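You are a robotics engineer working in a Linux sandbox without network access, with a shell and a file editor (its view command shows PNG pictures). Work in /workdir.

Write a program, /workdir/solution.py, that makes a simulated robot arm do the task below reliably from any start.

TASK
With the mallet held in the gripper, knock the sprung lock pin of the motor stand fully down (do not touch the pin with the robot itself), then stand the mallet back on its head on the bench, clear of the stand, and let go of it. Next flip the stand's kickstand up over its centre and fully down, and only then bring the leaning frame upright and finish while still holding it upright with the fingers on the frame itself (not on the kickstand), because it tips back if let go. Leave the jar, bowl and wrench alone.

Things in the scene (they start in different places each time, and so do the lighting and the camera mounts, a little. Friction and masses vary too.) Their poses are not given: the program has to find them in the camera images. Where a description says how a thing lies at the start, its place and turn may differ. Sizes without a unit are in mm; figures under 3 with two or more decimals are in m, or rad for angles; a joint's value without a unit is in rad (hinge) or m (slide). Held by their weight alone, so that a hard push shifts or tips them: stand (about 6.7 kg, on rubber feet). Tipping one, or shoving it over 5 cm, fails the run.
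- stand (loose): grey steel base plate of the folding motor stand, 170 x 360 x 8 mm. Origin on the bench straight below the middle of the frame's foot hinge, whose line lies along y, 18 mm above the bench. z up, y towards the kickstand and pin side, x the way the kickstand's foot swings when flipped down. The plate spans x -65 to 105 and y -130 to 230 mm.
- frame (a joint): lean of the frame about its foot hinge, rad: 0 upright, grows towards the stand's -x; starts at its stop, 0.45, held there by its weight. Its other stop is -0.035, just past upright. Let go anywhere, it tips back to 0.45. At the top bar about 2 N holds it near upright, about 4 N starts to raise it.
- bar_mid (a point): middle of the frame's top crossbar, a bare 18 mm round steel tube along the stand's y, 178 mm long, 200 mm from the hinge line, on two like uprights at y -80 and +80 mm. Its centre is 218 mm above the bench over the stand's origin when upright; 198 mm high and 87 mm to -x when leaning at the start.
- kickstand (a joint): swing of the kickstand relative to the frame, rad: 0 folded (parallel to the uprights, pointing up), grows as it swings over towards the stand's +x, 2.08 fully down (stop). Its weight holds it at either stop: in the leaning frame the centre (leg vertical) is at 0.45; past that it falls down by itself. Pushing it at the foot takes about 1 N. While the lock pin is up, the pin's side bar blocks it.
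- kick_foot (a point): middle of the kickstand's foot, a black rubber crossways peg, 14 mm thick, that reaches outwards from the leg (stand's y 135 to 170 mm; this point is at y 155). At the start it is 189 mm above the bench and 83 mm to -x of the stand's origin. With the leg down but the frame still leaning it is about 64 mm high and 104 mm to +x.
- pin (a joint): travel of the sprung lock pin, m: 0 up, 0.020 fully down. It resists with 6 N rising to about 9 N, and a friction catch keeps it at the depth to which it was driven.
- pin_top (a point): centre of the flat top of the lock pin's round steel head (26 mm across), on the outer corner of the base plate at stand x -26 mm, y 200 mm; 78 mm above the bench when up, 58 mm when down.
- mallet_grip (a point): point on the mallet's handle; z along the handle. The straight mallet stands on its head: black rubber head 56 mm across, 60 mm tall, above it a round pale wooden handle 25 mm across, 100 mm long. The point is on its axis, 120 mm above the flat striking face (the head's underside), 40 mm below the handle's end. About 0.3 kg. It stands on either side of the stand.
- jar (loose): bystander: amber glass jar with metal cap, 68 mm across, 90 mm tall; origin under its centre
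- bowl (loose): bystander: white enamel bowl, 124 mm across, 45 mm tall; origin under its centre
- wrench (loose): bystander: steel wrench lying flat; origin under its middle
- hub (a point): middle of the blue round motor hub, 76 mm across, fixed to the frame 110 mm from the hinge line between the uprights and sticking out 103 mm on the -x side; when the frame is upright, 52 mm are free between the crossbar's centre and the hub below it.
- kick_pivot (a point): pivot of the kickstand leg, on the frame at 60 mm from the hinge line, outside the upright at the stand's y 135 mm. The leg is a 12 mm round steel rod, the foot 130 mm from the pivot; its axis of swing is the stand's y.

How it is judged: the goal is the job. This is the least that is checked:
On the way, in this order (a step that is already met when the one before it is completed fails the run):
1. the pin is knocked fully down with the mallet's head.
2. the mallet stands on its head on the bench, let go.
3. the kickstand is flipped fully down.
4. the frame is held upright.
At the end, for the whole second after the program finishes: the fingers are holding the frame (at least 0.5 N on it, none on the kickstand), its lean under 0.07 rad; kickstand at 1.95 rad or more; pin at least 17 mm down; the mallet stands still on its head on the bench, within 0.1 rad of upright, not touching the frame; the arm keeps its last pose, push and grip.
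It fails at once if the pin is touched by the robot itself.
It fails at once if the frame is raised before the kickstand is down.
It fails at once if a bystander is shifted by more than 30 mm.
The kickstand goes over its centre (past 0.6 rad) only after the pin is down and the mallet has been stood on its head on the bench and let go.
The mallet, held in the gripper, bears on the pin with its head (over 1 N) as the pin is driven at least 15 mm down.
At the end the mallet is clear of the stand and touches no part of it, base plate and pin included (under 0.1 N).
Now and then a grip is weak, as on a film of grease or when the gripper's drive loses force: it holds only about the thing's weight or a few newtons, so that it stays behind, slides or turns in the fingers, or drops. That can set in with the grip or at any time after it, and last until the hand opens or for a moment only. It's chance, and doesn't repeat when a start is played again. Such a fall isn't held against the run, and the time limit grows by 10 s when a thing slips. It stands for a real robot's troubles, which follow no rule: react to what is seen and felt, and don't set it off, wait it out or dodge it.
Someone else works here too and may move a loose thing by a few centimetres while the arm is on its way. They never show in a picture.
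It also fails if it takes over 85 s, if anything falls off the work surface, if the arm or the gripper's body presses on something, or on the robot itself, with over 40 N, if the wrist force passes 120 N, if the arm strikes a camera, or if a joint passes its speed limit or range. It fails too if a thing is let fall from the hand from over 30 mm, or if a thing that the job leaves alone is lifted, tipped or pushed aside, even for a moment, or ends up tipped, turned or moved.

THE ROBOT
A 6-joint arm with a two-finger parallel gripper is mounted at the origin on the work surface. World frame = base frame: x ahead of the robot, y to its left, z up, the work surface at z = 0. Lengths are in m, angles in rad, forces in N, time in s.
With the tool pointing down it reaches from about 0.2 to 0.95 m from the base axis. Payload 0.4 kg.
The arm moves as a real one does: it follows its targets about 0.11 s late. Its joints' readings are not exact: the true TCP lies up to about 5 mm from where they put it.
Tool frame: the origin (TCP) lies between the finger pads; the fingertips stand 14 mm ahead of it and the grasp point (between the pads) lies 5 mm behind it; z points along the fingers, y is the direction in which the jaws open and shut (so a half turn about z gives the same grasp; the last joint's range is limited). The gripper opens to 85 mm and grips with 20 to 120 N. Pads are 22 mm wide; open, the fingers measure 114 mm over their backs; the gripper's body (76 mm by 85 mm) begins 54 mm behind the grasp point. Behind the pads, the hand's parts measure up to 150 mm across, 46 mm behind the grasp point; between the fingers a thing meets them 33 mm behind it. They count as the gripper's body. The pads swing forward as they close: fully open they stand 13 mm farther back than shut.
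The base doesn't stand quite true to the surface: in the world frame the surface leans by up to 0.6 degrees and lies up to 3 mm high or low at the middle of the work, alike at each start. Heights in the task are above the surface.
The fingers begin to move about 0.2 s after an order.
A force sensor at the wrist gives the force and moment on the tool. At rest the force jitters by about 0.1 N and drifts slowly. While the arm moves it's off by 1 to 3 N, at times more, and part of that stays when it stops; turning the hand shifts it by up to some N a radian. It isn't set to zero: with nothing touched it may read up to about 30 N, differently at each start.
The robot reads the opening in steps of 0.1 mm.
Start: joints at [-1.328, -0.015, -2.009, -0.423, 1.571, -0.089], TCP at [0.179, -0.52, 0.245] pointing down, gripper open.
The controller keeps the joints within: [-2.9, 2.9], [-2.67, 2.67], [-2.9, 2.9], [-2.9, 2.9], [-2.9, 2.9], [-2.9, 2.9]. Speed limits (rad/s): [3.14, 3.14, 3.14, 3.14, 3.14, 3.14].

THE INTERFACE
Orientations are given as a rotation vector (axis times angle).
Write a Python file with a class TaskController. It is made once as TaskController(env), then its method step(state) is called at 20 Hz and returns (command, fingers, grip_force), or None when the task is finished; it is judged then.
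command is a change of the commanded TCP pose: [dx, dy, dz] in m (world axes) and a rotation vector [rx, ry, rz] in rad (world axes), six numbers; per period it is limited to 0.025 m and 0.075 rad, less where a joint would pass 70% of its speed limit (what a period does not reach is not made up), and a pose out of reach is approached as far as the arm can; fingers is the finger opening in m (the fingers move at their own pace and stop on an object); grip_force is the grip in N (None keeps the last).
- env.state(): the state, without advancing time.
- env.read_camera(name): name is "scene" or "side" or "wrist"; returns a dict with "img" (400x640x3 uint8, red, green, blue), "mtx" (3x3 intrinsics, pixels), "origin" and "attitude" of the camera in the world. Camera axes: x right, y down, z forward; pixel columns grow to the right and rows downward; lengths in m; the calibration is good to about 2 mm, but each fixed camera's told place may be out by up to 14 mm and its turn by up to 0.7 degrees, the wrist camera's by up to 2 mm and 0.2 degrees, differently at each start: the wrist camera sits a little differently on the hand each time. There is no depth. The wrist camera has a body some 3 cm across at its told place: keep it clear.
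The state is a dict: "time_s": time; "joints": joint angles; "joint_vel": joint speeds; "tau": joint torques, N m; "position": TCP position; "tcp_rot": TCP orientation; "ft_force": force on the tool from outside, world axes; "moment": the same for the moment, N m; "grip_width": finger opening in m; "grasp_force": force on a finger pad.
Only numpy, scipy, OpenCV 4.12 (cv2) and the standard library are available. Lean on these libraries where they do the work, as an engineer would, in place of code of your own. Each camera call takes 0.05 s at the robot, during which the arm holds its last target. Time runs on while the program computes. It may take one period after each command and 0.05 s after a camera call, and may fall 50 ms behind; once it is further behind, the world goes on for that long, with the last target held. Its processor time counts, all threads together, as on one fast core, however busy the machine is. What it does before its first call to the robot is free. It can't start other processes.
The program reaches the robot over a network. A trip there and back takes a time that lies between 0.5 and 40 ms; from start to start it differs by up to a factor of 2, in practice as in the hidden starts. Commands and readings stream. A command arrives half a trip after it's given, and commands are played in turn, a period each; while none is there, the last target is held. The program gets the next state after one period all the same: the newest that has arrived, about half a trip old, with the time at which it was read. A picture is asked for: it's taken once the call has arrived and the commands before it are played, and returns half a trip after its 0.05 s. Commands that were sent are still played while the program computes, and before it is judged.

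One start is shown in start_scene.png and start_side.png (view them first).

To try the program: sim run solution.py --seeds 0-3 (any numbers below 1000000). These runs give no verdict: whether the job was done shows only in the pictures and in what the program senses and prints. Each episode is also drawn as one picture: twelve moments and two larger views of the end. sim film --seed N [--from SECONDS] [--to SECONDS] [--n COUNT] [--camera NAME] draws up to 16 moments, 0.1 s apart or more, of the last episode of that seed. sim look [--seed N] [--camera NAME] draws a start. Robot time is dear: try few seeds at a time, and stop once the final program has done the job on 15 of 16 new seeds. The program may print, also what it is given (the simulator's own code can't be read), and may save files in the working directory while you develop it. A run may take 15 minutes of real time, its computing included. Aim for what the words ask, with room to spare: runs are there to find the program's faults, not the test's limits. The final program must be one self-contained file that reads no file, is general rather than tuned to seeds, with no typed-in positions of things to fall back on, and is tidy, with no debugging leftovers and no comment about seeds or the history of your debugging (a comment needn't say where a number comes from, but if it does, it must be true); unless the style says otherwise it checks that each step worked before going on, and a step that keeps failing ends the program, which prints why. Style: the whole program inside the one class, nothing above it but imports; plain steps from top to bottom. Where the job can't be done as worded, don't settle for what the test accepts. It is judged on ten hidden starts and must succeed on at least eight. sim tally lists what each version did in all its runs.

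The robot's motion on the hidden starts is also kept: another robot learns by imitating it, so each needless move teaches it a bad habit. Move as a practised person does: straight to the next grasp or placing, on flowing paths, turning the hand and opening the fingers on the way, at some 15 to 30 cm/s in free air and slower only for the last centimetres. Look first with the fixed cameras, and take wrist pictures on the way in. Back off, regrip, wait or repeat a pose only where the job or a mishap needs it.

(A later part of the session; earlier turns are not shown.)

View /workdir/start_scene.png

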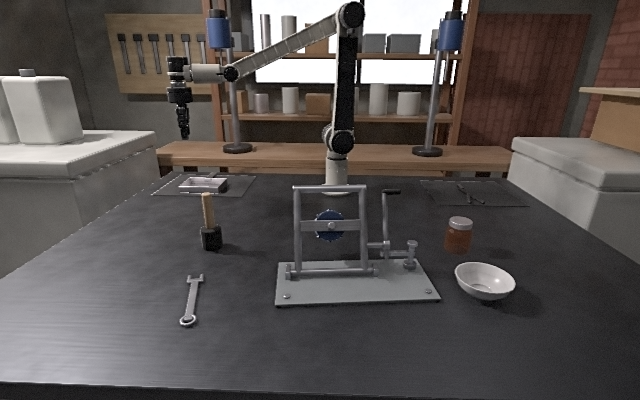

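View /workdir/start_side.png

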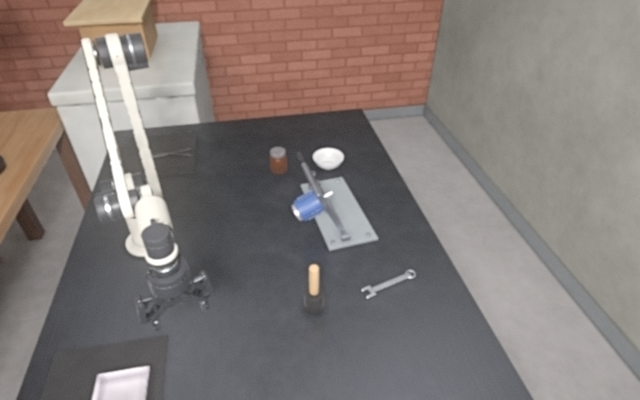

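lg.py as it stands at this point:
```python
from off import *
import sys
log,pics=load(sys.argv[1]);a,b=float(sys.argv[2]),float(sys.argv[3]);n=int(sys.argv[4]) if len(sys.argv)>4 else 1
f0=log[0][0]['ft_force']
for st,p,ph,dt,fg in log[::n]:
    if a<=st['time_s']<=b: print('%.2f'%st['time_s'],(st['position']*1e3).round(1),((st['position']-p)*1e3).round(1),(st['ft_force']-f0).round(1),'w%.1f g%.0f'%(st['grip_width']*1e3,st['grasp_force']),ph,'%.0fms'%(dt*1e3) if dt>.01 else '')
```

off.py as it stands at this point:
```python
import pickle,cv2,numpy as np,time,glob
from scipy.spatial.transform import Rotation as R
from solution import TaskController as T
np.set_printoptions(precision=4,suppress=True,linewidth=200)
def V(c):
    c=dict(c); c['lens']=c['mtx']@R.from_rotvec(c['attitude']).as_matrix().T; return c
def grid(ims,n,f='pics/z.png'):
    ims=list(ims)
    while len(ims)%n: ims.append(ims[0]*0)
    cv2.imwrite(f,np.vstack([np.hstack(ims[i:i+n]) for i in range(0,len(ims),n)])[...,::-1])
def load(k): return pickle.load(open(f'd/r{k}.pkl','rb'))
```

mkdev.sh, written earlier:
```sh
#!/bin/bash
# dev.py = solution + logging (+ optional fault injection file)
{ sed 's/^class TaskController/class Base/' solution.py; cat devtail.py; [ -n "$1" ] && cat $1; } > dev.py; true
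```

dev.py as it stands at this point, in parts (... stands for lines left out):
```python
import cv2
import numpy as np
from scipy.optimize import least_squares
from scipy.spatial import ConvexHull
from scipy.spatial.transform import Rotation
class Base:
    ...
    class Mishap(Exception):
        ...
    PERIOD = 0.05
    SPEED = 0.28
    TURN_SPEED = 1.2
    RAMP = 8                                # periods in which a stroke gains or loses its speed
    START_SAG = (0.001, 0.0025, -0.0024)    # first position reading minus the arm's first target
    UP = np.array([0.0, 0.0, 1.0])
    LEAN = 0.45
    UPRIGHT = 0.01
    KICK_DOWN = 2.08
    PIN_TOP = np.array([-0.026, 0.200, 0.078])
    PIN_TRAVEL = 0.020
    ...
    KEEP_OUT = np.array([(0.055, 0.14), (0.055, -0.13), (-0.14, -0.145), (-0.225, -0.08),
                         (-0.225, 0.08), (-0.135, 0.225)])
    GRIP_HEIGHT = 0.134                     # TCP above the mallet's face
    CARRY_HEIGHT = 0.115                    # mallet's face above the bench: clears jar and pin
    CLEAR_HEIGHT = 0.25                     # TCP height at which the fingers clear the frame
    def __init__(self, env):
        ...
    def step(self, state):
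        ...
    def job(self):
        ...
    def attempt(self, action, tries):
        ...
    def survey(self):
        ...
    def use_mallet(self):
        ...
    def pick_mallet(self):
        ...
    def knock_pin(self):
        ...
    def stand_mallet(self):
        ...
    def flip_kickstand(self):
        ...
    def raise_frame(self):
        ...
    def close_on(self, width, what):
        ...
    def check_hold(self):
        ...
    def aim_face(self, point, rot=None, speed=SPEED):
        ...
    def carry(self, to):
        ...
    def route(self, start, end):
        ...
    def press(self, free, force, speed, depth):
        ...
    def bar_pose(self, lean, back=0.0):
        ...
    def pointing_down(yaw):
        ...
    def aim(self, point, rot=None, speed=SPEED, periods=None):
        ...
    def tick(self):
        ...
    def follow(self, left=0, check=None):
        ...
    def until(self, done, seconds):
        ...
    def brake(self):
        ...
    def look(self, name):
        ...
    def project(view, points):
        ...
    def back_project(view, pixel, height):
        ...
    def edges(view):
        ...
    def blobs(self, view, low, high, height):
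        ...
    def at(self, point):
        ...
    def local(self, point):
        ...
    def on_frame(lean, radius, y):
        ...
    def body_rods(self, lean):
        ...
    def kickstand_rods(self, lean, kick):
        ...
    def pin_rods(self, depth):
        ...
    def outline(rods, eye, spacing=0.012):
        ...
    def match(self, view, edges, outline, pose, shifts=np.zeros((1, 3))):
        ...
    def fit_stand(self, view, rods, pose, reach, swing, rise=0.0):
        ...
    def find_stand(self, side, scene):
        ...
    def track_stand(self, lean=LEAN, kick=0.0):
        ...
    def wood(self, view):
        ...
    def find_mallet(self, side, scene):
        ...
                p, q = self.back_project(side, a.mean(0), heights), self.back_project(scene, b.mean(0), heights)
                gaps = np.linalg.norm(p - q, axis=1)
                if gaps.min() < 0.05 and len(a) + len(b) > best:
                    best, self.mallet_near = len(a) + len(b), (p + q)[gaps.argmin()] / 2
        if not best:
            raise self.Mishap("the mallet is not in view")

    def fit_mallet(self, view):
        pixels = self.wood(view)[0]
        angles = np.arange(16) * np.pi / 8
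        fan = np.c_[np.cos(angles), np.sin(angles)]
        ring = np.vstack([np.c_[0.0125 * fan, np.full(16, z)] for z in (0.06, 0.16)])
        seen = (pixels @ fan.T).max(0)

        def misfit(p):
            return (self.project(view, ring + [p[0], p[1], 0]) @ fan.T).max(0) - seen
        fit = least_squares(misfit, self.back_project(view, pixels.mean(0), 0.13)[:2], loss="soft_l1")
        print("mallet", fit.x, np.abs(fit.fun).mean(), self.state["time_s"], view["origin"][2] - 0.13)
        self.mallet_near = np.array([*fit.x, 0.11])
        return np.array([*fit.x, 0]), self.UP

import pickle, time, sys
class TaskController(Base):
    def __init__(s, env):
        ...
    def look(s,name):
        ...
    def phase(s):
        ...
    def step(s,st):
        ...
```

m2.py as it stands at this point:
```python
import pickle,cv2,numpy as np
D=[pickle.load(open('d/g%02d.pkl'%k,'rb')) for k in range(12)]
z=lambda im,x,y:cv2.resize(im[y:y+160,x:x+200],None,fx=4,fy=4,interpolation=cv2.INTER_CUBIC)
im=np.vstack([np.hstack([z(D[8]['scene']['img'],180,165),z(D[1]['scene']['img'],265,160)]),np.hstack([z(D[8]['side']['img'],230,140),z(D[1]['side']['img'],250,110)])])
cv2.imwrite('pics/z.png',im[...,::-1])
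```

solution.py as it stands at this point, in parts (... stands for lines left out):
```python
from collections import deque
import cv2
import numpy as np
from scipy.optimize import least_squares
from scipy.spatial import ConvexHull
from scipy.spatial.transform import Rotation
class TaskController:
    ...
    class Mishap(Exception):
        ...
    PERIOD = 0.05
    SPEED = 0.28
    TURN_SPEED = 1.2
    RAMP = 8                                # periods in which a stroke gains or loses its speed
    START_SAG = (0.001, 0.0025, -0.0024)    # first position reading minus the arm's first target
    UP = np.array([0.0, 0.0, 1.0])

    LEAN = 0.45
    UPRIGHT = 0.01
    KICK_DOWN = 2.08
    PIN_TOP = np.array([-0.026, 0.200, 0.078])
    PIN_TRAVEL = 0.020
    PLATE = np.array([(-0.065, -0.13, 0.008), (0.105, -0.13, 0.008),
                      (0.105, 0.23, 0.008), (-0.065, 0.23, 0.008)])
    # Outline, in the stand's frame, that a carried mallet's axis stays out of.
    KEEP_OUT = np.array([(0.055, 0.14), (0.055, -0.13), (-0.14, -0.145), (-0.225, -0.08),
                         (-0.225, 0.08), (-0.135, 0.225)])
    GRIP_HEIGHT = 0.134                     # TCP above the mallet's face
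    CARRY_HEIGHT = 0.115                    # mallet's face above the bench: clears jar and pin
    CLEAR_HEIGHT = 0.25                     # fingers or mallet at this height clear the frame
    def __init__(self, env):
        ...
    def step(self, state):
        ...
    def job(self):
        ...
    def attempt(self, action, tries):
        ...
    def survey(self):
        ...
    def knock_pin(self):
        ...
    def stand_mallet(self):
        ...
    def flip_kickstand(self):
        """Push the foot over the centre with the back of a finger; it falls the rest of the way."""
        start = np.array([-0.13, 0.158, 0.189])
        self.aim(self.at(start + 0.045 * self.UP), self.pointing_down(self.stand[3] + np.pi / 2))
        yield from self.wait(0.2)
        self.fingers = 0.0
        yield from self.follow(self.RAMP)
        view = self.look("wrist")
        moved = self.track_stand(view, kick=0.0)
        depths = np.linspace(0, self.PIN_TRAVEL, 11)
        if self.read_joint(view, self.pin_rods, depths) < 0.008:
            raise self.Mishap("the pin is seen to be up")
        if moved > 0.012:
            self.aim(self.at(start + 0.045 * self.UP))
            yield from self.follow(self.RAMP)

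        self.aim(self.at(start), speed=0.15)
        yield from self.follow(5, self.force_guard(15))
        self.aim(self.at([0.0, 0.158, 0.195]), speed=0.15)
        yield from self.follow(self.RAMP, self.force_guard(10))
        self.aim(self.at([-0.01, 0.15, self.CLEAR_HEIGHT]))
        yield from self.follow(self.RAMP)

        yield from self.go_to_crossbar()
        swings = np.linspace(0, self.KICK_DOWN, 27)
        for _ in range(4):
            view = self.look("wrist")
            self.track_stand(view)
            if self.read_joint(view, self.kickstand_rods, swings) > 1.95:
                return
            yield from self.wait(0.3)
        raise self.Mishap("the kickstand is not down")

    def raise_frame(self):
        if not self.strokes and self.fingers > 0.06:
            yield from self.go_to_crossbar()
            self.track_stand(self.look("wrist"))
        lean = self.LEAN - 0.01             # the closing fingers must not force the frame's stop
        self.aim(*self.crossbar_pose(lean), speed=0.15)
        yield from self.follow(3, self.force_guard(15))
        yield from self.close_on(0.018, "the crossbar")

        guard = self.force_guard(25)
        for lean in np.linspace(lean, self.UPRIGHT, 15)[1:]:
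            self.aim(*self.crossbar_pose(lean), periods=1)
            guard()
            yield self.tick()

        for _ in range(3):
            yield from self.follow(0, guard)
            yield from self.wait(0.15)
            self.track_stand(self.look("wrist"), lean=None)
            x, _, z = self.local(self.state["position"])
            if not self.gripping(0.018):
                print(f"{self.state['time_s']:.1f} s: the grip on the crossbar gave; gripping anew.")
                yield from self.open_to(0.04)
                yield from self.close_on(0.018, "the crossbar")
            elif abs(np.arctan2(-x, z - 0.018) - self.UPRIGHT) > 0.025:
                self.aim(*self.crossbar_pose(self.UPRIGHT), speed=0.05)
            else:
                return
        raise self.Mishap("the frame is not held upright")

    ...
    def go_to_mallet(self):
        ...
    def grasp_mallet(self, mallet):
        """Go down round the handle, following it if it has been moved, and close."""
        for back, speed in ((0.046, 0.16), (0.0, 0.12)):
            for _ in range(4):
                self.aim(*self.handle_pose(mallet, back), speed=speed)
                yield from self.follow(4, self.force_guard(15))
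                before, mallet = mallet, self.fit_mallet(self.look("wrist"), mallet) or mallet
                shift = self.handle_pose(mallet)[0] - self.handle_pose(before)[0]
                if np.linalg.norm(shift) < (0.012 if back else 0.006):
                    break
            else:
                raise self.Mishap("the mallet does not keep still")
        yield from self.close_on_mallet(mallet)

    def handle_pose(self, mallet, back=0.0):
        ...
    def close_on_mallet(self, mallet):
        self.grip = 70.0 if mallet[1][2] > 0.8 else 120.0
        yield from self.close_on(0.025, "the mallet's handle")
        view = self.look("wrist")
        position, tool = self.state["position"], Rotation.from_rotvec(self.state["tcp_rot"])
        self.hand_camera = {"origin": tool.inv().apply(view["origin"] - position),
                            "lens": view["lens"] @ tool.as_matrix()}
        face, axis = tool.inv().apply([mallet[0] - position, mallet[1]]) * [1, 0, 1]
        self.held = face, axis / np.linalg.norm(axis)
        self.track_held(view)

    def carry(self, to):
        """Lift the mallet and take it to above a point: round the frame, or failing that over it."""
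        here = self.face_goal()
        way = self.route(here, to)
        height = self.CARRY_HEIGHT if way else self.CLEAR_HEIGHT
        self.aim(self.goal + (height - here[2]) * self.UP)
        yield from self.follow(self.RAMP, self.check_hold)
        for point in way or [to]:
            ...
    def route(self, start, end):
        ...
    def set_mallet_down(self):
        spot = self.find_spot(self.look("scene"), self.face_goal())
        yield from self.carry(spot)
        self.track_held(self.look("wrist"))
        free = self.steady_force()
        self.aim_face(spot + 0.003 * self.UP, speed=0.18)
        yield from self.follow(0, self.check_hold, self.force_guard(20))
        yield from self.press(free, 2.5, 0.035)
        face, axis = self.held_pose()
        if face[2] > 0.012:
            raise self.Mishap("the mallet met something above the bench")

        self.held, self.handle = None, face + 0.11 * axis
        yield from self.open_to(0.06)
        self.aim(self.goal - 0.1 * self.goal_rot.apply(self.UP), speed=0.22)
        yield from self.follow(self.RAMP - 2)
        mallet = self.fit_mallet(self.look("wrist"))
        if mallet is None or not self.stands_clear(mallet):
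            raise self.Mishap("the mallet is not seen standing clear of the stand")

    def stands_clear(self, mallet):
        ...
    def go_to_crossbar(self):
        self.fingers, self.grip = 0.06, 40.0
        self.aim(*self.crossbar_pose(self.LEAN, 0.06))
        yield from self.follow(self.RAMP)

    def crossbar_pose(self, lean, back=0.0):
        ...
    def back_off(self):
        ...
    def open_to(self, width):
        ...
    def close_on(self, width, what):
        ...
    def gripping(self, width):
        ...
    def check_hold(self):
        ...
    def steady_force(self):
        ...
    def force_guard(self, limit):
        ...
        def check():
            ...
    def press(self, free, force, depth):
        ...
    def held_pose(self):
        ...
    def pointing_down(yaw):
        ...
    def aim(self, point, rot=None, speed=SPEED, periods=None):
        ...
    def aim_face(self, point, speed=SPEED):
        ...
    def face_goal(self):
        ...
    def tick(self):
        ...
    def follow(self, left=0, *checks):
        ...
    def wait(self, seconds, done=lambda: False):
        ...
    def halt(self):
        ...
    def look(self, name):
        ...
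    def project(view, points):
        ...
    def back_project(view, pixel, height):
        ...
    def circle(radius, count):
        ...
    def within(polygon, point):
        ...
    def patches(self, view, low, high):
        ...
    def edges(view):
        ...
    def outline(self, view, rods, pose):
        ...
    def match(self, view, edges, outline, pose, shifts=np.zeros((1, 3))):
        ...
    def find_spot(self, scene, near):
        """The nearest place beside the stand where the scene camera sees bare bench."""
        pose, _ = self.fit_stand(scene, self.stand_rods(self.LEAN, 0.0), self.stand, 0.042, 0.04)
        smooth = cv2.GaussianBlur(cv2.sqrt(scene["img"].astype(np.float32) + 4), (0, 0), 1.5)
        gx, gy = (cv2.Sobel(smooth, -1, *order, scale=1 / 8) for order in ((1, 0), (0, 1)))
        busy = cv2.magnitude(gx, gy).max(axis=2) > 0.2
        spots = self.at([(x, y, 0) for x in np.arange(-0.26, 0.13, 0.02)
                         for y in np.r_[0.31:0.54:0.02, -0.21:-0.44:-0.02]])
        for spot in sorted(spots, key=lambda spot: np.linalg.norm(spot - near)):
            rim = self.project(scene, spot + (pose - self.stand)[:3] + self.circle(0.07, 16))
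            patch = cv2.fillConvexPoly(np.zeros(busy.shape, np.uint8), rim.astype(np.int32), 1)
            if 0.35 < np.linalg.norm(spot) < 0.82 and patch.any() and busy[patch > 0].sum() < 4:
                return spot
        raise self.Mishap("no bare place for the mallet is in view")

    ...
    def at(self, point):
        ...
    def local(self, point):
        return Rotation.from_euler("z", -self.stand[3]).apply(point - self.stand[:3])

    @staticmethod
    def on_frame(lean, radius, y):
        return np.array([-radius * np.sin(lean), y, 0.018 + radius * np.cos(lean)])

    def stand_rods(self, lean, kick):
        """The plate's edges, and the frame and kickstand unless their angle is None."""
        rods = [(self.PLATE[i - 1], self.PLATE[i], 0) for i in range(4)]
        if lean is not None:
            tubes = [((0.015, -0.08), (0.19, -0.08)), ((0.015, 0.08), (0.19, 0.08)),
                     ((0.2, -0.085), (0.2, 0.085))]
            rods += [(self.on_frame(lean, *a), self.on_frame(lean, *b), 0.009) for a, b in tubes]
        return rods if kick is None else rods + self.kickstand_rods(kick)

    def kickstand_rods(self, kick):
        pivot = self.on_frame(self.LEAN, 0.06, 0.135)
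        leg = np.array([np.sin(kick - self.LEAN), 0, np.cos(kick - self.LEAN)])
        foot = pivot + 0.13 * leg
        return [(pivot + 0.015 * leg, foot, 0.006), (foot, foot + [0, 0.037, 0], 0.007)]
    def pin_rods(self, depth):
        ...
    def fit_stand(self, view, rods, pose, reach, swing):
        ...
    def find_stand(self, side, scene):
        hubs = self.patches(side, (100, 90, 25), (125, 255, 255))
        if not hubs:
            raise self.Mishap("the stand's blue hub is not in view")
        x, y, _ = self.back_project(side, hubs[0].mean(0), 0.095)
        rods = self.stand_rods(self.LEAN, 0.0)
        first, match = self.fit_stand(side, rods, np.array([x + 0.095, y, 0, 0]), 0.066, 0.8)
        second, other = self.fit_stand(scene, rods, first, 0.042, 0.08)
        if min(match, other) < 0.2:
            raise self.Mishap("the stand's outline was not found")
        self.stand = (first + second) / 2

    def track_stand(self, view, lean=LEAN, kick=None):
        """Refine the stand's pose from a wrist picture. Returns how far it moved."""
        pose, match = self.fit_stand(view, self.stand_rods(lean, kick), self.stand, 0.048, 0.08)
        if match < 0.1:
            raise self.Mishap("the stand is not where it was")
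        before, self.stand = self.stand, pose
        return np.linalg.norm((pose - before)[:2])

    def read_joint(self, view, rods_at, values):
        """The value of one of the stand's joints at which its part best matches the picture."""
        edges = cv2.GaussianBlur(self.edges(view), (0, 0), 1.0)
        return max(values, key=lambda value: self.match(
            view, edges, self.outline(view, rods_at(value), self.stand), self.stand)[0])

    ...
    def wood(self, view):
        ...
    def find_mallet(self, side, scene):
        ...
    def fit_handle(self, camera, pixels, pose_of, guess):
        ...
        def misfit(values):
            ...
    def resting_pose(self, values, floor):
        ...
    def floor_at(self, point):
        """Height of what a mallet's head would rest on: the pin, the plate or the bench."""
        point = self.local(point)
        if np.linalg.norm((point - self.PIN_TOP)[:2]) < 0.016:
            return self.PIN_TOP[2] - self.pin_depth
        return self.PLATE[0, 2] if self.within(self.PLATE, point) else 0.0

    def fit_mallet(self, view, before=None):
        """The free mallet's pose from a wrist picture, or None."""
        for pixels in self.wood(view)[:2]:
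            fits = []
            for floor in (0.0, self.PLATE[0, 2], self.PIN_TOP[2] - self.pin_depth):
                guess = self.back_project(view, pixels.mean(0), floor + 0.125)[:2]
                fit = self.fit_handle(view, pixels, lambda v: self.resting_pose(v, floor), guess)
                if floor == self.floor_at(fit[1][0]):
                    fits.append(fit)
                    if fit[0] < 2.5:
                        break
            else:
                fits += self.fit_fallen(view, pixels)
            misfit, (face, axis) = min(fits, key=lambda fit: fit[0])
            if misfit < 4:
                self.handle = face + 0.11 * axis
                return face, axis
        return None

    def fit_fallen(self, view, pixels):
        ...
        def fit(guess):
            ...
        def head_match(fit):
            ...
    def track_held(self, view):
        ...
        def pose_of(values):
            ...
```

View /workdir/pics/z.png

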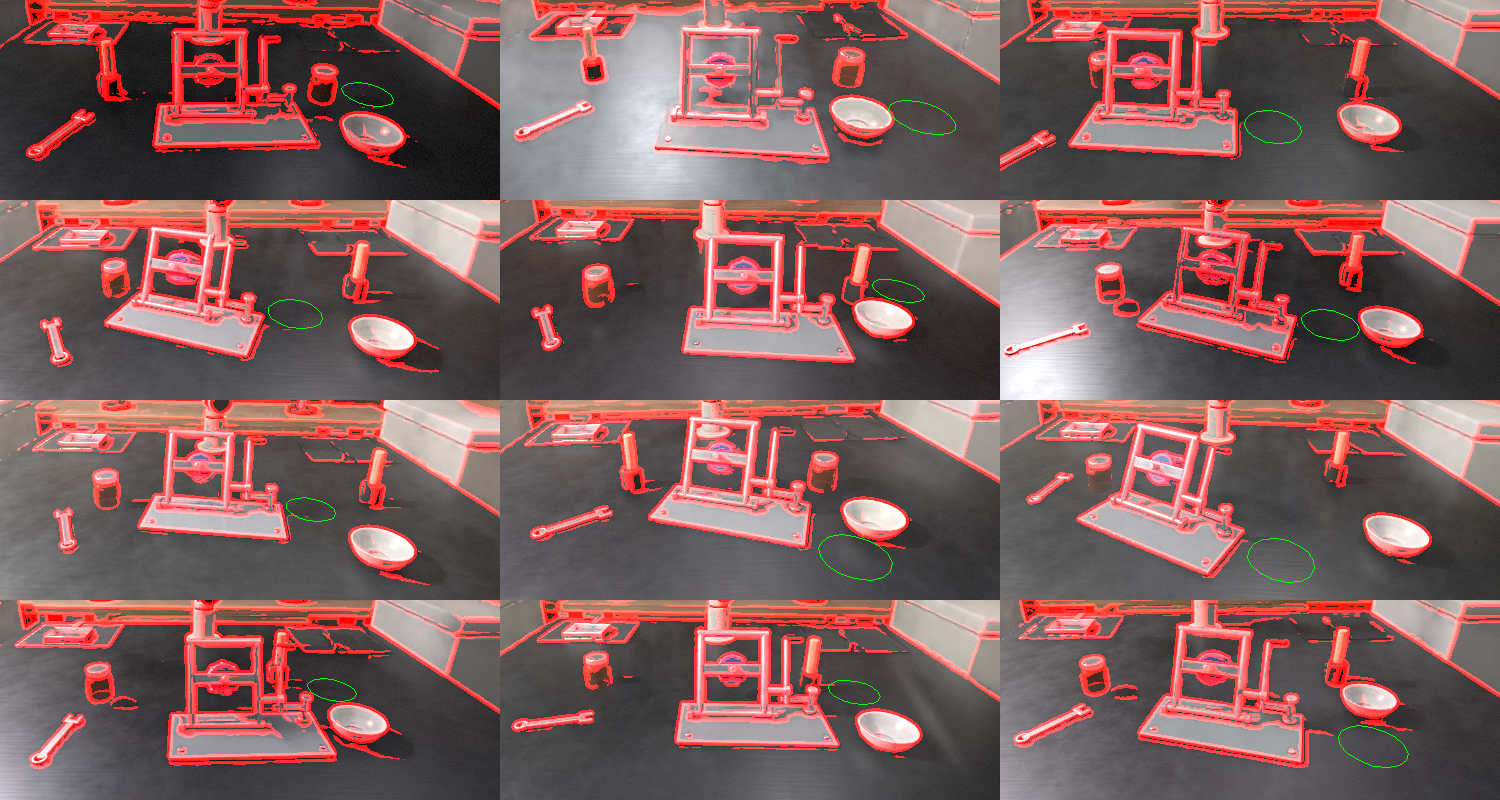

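```bash
cd /workdir; python3 lg.py 35674 8.7 10.4 2; python3 lg.py 35674 14.1 14.6 2; cat > t3.py <<'E'
from off import *
t=T(None)
ims=[]
for k in('36393','35674'):
    log,pics=load(k)
    n,c,st,fn,S,h=pics[-5];c=V(c);t.stand=S;t.track_stand(c)
    e=cv2.GaussianBlur(t.edges(c),(0,0),1.)
    print([(round(v,2),round(float(t.match(c,e,t.outline(c,t.kickstand_rods(v),t.stand),t.stand)[0]),2)) for v in np.arange(0,2.5,.08).tolist()])
    im=cv2.resize(c['img'],None,fx=1.5,fy=1.5)
    for u in t.project(c,t.at(t.outline(c,t.kickstand_rods(2.08)+t.pin_rods(.02)+t.stand_rods(.45,None),t.stand)[0])): cv2.circle(im,(int(u[0]*1.5+.7),int(u[1]*1.5+.7)),1,(255,0,0),-1)
    ims.append(im)
    n,c,st,fn,S,h=pics[5];c=V(c);im=c['img'].copy();p=t.wood(c)[0].astype(int);im[p[:,1],p[:,0]]=(0,255,0);ims.append(cv2.resize(im[160:,200:584],(960,600)))
grid(ims,2)
E
python3 t3.py
```

View /workdir/pics/z.png

```text
8.71 [708.2  10.6 223.1] [ 0.9 -0.8 15.1] [-0.1 -0.1 -2.3] w23.1 g69 use_mallet/knock_pin/follow 
8.81 [708.3  11.3 215.4] [ 0.8 -0.1 11.8] [-0.5 -0.7 -3.6] w23.1 g69 use_mallet/knock_pin/follow 
8.91 [708.5  12.  209.5] [0.9 0.6 8. ] [-2.6 -0.2  2.7] w23.1 g69 use_mallet/knock_pin/press 
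9.01 [708.7  12.1 206.7] [1.2 0.7 6.5] [-2.6 -0.4  3.6] w23.1 g69 use_mallet/knock_pin/press 
9.11 [708.7  12.  204.2] [1.1 0.6 5.2] [-1.9 -0.7  3.6] w23.1 g69 use_mallet/knock_pin/press 
9.21 [708.5  12.2 202.2] [1.  0.7 4.4] [-1.9 -0.7  3.5] w23.1 g69 use_mallet/knock_pin/press 
9.31 [708.4  12.2 200.6] [0.9 0.7 4. ] [-1.5 -0.6  3.3] w23.1 g69 use_mallet/knock_pin/press 
9.41 [708.3  12.2 199. ] [0.8 0.8 3.6] [-1.1 -0.6  4. ] w23.1 g69 use_mallet/knock_pin/press 
9.51 [708.2  12.3 197.6] [0.7 0.9 3.4] [-0.7 -0.5  3.9] w23.1 g69 use_mallet/knock_pin/press 
9.61 [708.2  12.3 196.2] [0.6 0.9 3.2] [-0.6  0.1  4.1] w23.1 g69 use_mallet/knock_pin/press 
9.71 [708.1  12.2 194.9] [0.6 0.8 3.1] [-0.6 -0.2  4.8] w23.1 g70 use_mallet/knock_pin/press 
9.81 [708.1  12.1 193.6] [0.5 0.7 3. ] [-0.6 -0.3  5. ] w23.1 g70 use_mallet/knock_pin/press 
9.91 [708.   12.1 192.3] [0.5 0.7 2.9] [-0.4 -0.2  5.1] w23.1 g70 use_mallet/knock_pin/press 
10.01 [708.   12.1 191. ] [0.4 0.6 2.8] [-0.5 -0.1  5.2] w23.1 g70 use_mallet/knock_pin/press 
10.11 [708.4  11.9 190.9] [0.8 0.4 3.9] [-2.3 -0.3  8.8] w23.1 g70 use_mallet/knock_pin/press 
10.21 [708.8  11.7 190.8] [1.2 0.3 5. ] [-3.3  0.1 11.2] w23.1 g70 use_mallet/knock_pin/press 
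10.31 [709.1  11.5 190.8] [1.6 0.1 5.2] [-4.5  0.2 13.6] w23.1 g70 use_mallet/stand_mallet/follow 
14.13 [383.2 367.6 137.3] [0.2 0.4 3.6] [ 0.  -0.3 -2.6] w23.1 g69 use_mallet/stand_mallet/press 
14.23 [383.1 367.5 135.5] [0.1 0.3 3.2] [ 0.1 -0.1 -3.2] w23.1 g69 use_mallet/stand_mallet/press 
14.33 [383.4 367.6 134.5] [0.4 0.4 3. ] [-3.7 -2.2  4.6] w23.1 g70 use_mallet/stand_mallet/until 
14.43 [384.  367.8 134.5] [1.1 0.6 3. ] [-7.  -4.8 10.8] w23.1 g71 use_mallet/stand_mallet/until 
14.53 [384.2 367.8 134.6] [1.2 0.7 3.1] [-7.3 -5.3 11.4] w23.1 g71 use_mallet/stand_mallet/until 
[(0.0, 0.09), (0.08, 0.03), (0.16, 0.06), (0.24, 0.1), (0.32, 0.1), (0.4, 0.1), (0.48, 0.16), (0.56, 0.22), (0.64, 0.2), (0.72, 0.28), (0.8, 0.25), (0.88, 0.2), (0.96, 0.25), (1.04, 0.21), (1.12, 0.19), (1.2, 0.17), (1.28, 0.15), (1.36, 0.17), (1.44, 0.17), (1.52, 0.18), (1.6, 0.16), (1.68, 0.18), (1.76, 0.17), (1.84, 0.24), (1.92, 0.29), (2.0, 0.35), (2.08, 0.46), (2.16, 0.44), (2.24, 0.44), (2.32, 0.5), (2.4, 0.44), (2.48, 0.48)]
[(0.0, 0.14), (0.08, 0.06), (0.16, 0.01), (0.24, 0.08), (0.32, 0.08), (0.4, 0.15), (0.48, 0.19), (0.56, 0.23), (0.64, 0.18), (0.72, 0.26), (0.8, 0.24), (0.88, 0.22), (0.96, 0.23), (1.04, 0.22), (1.12, 0.19), (1.2, 0.17), (1.28, 0.17), (1.36, 0.19), (1.44, 0.19), (1.52, 0.19), (1.6, 0.18), (1.68, 0.18), (1.76, 0.17), (1.84, 0.23), (1.92, 0.28), (2.0, 0.28), (2.08, 0.36), (2.16, 0.37), (2.24, 0.36), (2.32, 0.45), (2.4, 0.39), (2.48, 0.41)]
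```

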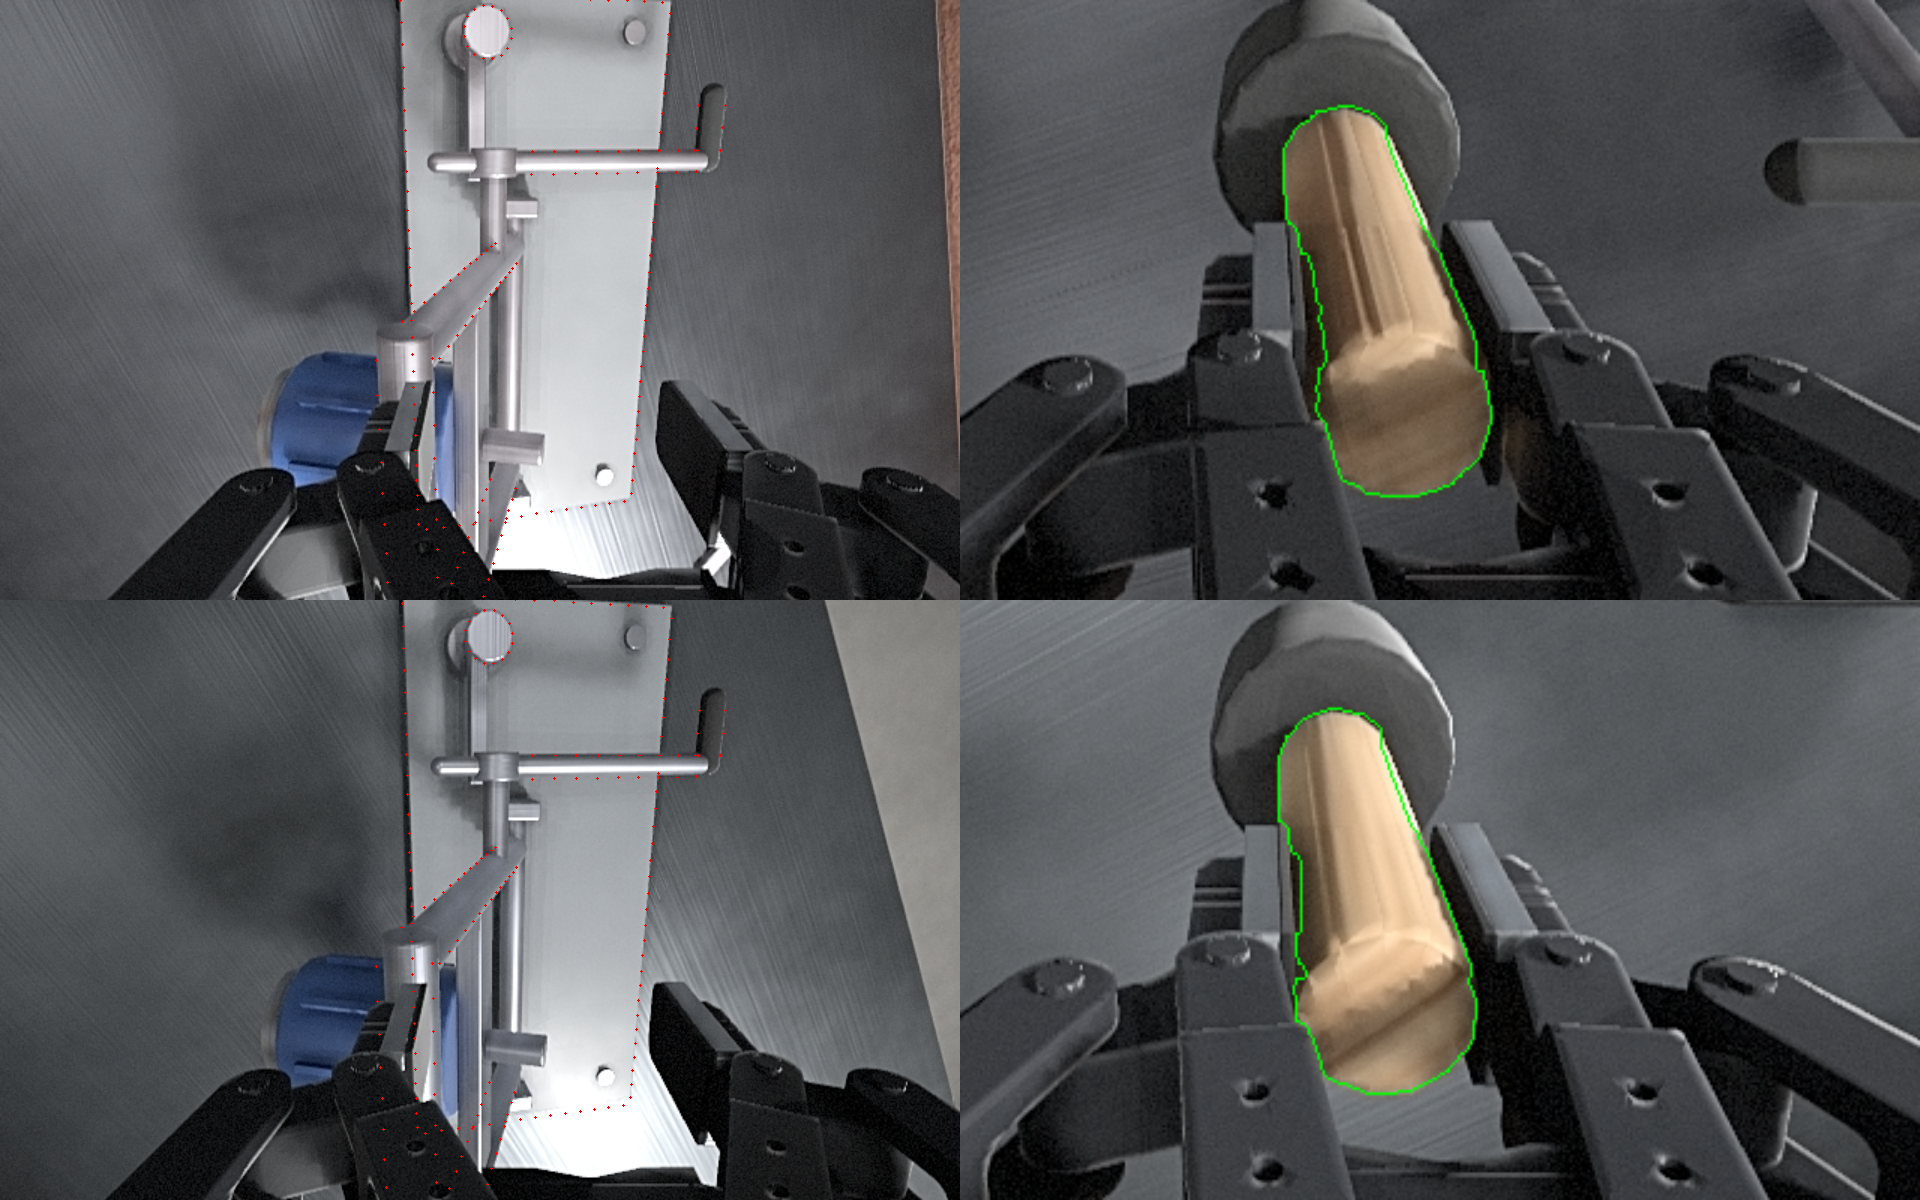

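```bash
cd /workdir; cat > ed.py <<'E'
def edit(*pairs):
    s=open('solution.py').read()
    for a,b in pairs:
        assert s.count(a)==1,(s.count(a),a)
        s=s.replace(a,b)
    open('solution.py','w').write(s)
E
cat > e1.py <<'E'
from ed import edit
edit(
('''        for _ in range(4):
            view = self.look("wrist")
            self.track_stand(view)
            if self.read_joint(view, self.kickstand_rods, swings) > 1.95:
                return
            yield from self.wait(0.3)
''','''        for _ in range(3):
            view = self.look("scene")
            if self.read_joint(view, self.stand_in(view), self.kickstand_rods, swings) > 1.95:
                return
            yield from self.wait(0.4)
'''),
("self.read_joint(view, self.pin_rods, depths)","self.read_joint(view, self.stand, self.pin_rods, depths)"),
('''        if not self.strokes and self.fingers > 0.06:
            yield from self.go_to_crossbar()
            self.track_stand(self.look("wrist"))
        lean = self.LEAN - 0.01             # the closing fingers must not force the frame's stop
        self.aim(*self.crossbar_pose(lean), speed=0.15)
        yield from self.follow(3, self.force_guard(15))
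        yield from self.close_on(0.018, "the crossbar")

        guard = self.force_guard(25)
        for lean in np.linspace(lean, self.UPRIGHT, 15)[1:]:
''','''        if np.linalg.norm(self.goal - self.crossbar_pose(self.GRASP_LEAN)[0]) > 0.005:
            yield from self.go_to_crossbar()
        yield from self.close_on(0.018, "the crossbar")
        guard = self.force_guard(25)
        for lean in np.linspace(self.GRASP_LEAN, self.UPRIGHT, 15)[1:]:
'''),
('''            self.track_stand(self.look("wrist"), lean=None)
            x, _, z = self.local(self.state["position"])
''','''            plate, _ = self.fit_stand(self.look("wrist"), self.plate_rods(), self.stand, 0.012, 0)
            x, _, z = self.local(self.state["position"] - (plate - self.stand)[:3])
            short = np.arctan2(-x, z - 0.018) - self.UPRIGHT
'''),
('''            elif abs(np.arctan2(-x, z - 0.018) - self.UPRIGHT) > 0.025:
                self.aim(*self.crossbar_pose(self.UPRIGHT), speed=0.05)
''','''            elif abs(short) > 0.025:
                lean -= short
                self.aim(*self.crossbar_pose(lean), speed=0.05)
'''),
('''        self.fingers, self.grip = 0.06, 40.0
        self.aim(*self.crossbar_pose(self.LEAN, 0.06))
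        yield from self.follow(self.RAMP)
''','''        """Bring the open fingers down round the crossbar."""
        self.fingers, self.grip = 0.06, 40.0
        self.aim(*self.crossbar_pose(self.LEAN, 0.06))
        yield from self.follow(self.RAMP)
        if self.track_stand(self.look("wrist")) > 0.012:
            self.aim(*self.crossbar_pose(self.LEAN, 0.06))
            yield from self.follow(self.RAMP)
        self.aim(*self.crossbar_pose(self.GRASP_LEAN), speed=0.15)
        yield from self.follow(1, self.force_guard(15))
'''),
('''    UPRIGHT = 0.01
''','''    GRASP_LEAN = 0.44                       # so that the closing fingers do not force the stop
    UPRIGHT = 0.01
'''),
('''        self.hand_camera = {"origin": tool.inv().apply(view["origin"] - position),
                            "lens": view["lens"] @ tool.as_matrix()}
        face, axis = tool.inv().apply([mallet[0] - position, mallet[1]]) * [1, 0, 1]
        self.held = face, axis / np.linalg.norm(axis)
        self.track_held(view)
''','''        face, axis = tool.inv().apply([mallet[0] - position, mallet[1]]) * [1, 0, 1]
        self.held = face, axis = face, axis / np.linalg.norm(axis)

        # Zero the camera's mounting error on the handle as it now sits, so that slips show.
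        self.hand_camera = {"origin": tool.inv().apply(view["origin"] - position),
                            "lens": view["lens"] @ tool.as_matrix()}
        for pixels in self.wood(view)[:1]:
            misfit, seen = self.fit_handle(self.hand_camera, pixels,
                                           lambda shift: (face + shift, axis), np.full(3, 0.001))
            if misfit < 3 and np.linalg.norm(seen[0] - face) < 0.012:
                self.hand_camera["origin"] -= seen[0] - face
'''),
('''self.fit_mallet(self.look("wrist"), mallet) or mallet''','''self.fit_mallet(self.look("wrist")) or mallet'''),
("def fit_mallet(self, view, before=None):","def fit_mallet(self, view):"),
('''                fits += self.fit_fallen(view, pixels)
''','''                fits += [(misfit + 1, pose) for misfit, pose in self.fit_fallen(view, pixels)]
'''),
('''        pose, _ = self.fit_stand(scene, self.stand_rods(self.LEAN, 0.0), self.stand, 0.042, 0.04)
''','''        error = (self.stand_in(scene) - self.stand)[:3]
'''),
("spot + (pose - self.stand)[:3] + self","spot + error + self"),
("busy = cv2.magnitude(gx, gy).max(axis=2) > 0.2","busy = (cv2.magnitude(gx, gy).max(axis=2) > 0.2) | (np.ptp(smooth, axis=2) > 1.4)"),
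('''    def stand_rods(self, lean, kick):
        """The plate's edges, and the frame and kickstand unless their angle is None."""
        rods = [(self.PLATE[i - 1], self.PLATE[i], 0) for i in range(4)]
        if lean is not None:
            tubes = [((0.015, -0.08), (0.19, -0.08)), ((0.015, 0.08), (0.19, 0.08)),
                     ((0.2, -0.085), (0.2, 0.085))]
            rods += [(self.on_frame(lean, *a), self.on_frame(lean, *b), 0.009) for a, b in tubes]
        return rods if kick is None else rods + self.kickstand_rods(kick)
''','''    def plate_rods(self):
        return [(self.PLATE[i - 1], self.PLATE[i], 0) for i in range(4)]

    def stand_rods(self, kick=None):
        """The plate and the leaning frame, with the kickstand if its angle is known."""
        tubes = [((0.015, -0.08), (0.19, -0.08)), ((0.015, 0.08), (0.19, 0.08)),
                 ((0.2, -0.085), (0.2, 0.085))]
        frame = [(self.on_frame(self.LEAN, *a), self.on_frame(self.LEAN, *b), 0.009) for a, b in tubes]
        return self.plate_rods() + frame + ([] if kick is None else self.kickstand_rods(kick))
'''),
("rods = self.stand_rods(self.LEAN, 0.0)","rods = self.stand_rods(kick=0.0)"),
("def track_stand(self, view, lean=LEAN, kick=None):","def track_stand(self, view, kick=None):"),
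("self.stand_rods(lean, kick)","self.stand_rods(kick)"),
('''        if match < 0.1:
''','''        if match < 0.1:
            self.find_stand(self.look("side"), self.look("scene"))
'''),
('''    def read_joint(self, view, rods_at, values):''','''    def stand_in(self, view):
        """The stand's pose as a fixed camera has it, that camera's own error included."""
        return self.fit_stand(view, self.stand_rods(), self.stand, 0.042, 0.04)[0]

    def read_joint(self, view, pose, rods_at, values):'''),
("self.outline(view, rods_at(value), self.stand), self.stand)[0])","self.outline(view, rods_at(value), pose), pose)[0])"),
('''        self.held, self.handle = None, face + 0.11 * axis
''','''        self.held, self.handle = None, face + 0.11 * axis
        self.goal = self.goal + 0.002 * self.UP
'''),
)
E
python3 e1.py; cat > t3.py <<'E'
from off import *
t=T(None)
for k in('36393','35674'):
    log,pics=load(k)
    for i in (-4,7):
        n,c,st,fn,S,h=pics[i];c=V(c);t.stand=S;p=t.stand_in(c)
        e=cv2.GaussianBlur(t.edges(c),(0,0),1.)
        print(n,[round(float(t.match(c,e,t.outline(c,t.kickstand_rods(v),p),p)[0]),2) for v in np.arange(0,2.5,.08).tolist()])
for k in range(12):
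    d=pickle.load(open('d/g%02d.pkl'%k,'rb'));a,b=V(d['side']),V(d['scene'])
    t.find_stand(a,b);s=t.find_spot(b,t.at(t.PIN_TOP));print(t.local(s),t.read_joint(b,t.stand_in(b),t.kickstand_rods,np.linspace(0,2.08,27)))
E
python3 t3.py
cat >> devtail.py <<'E'
    def read_joint(s,*a):
        r=super().read_joint(*a); print('  joint %.3f'%r); return r
    def track_stand(s,*a,**k):
        r=super().track_stand(*a,**k); print('  track %.1f mm'%(r*1e3)); return r
    def track_held(s,v):
        r=super().track_held(v)
        if r: print('  held',s.state['time_s'],np.round(s.held,4).tolist())
        return r
E
./mkdev.sh; sim run dev.py --seeds 20-23
```

```text
scene [-0.02, -0.02, -0.02, -0.02, -0.0, 0.04, 0.09, 0.12, 0.15, 0.12, 0.06, 0.02, -0.03, -0.09, -0.13, -0.12, -0.03, 0.15, 0.37, 0.41, 0.2, 0.14, 0.16, 0.23, 0.31, 0.29, 0.32, 0.13, 0.11, -0.0, -0.03, -0.06]
scene [0.5, 0.52, 0.52, 0.52, 0.48, 0.43, 0.42, 0.4, 0.36, 0.28, 0.19, 0.1, 0.03, -0.05, -0.08, -0.08, -0.05, 0.05, 0.37, 0.52, 0.22, 0.07, 0.04, -0.05, -0.02, -0.02, 0.06, 0.02, -0.01, -0.01, 0.02, 0.05]
scene [0.0, 0.02, 0.05, 0.07, 0.06, 0.04, 0.02, 0.01, -0.02, -0.05, -0.07, -0.09, -0.1, -0.12, -0.13, -0.14, -0.08, 0.09, 0.19, 0.01, -0.05, 0.04, -0.01, 0.11, 0.25, 0.29, 0.35, 0.17, 0.1, 0.02, -0.0, -0.0]
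scene [0.39, 0.44, 0.39, 0.33, 0.27, 0.24, 0.13, 0.09, 0.08, 0.03, 0.03, 0.04, -0.01, -0.07, -0.13, -0.18, -0.11, 0.09, 0.23, 0.02, -0.11, -0.07, -0.09, -0.01, 0.01, -0.03, -0.04, -0.08, -0.05, 0.01, 0.01, -0.0]
[-0.14  0.47  0.  ] 0.0
[-0.06  0.49  0.  ] 0.0
[-0.02  0.33  0.  ] 0.08
[-0.12  0.31  0.  ] 0.08
[-0.24  0.47  0.  ] 0.0
[-0.08  0.31  0.  ] 0.0
[-0.12  0.31  0.  ] 0.24
[-0.24  0.39  0.  ] 0.08
[-0.08  0.31  0.  ] 0.08
[-0.2   0.35  0.  ] 0.0
[-0.14  0.37  0.  ] 0.0
[-0.    0.37  0.  ] 0.16
seed 20: ran (18.02 s, 0.19 s of it while the program computed)
  peaks (forces smoothed over 0.04 s; joint_speed as a share of its limit): {'wrist_N': 20.13, 'joint_speed': 0.55}; upsets: ['mallet was moved 26 mm at 1.6 s']
  printed:
      track 5.3 mm
      track 0.8 mm
      joint 0.020
      track 1.5 mm
      joint 2.080
    Done: pin down, mallet standing, kickstand down, frame held upright.
    LOG 35534
seed 21: ran (18.7 s, 0.2 s of it while the program computed)
  peaks (forces smoothed over 0.04 s; joint_speed as a share of its limit): {'wrist_N': 20.53, 'joint_speed': 0.45}
  printed:
      track 11.9 mm
      track 3.1 mm
      joint 0.018
      track 1.7 mm
      joint 2.000
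    Done: pin down, mallet standing, kickstand down, frame held upright.
    LOG 34188
seed 22: ran (17.54 s, 0.19 s of it while the program computed)
  peaks (forces smoothed over 0.04 s; joint_speed as a share of its limit): {'wrist_N': 15.37, 'joint_speed': 0.45}
  printed:
      track 13.4 mm
      track 0.8 mm
      joint 0.020
      track 3.0 mm
      joint 2.080
    Done: pin down, mallet standing, kickstand down, frame held upright.
    LOG 34786
seed 23: ran (17.63 s, 0.19 s of it while the program computed)
  peaks (forces smoothed over 0.04 s; joint_speed as a share of its limit): {'wrist_N': 23.65, 'joint_speed': 0.5}; upsets: ['mallet was moved 27 mm at 1.6 s']
  printed:
      track 6.8 mm
      held 6.8917 [[-0.0168, 0.0, 0.14], [0.1082, -0.0, -0.9941]]
      track 2.1 mm
      joint 0.018
      track 1.5 mm
      joint 2.080
    Done: pin down, mallet standing, kickstand down, frame held upright.
    LOG 37219
seed 20 drawn, picture: /workdir/pics/film_20_20.png
seed 21 drawn, picture: /workdir/pics/film_20_21.png
seed 22 drawn, picture: /workdir/pics/film_20_22.png
seed 23 drawn, picture: /workdir/pics/film_20_23.png
4 run
```

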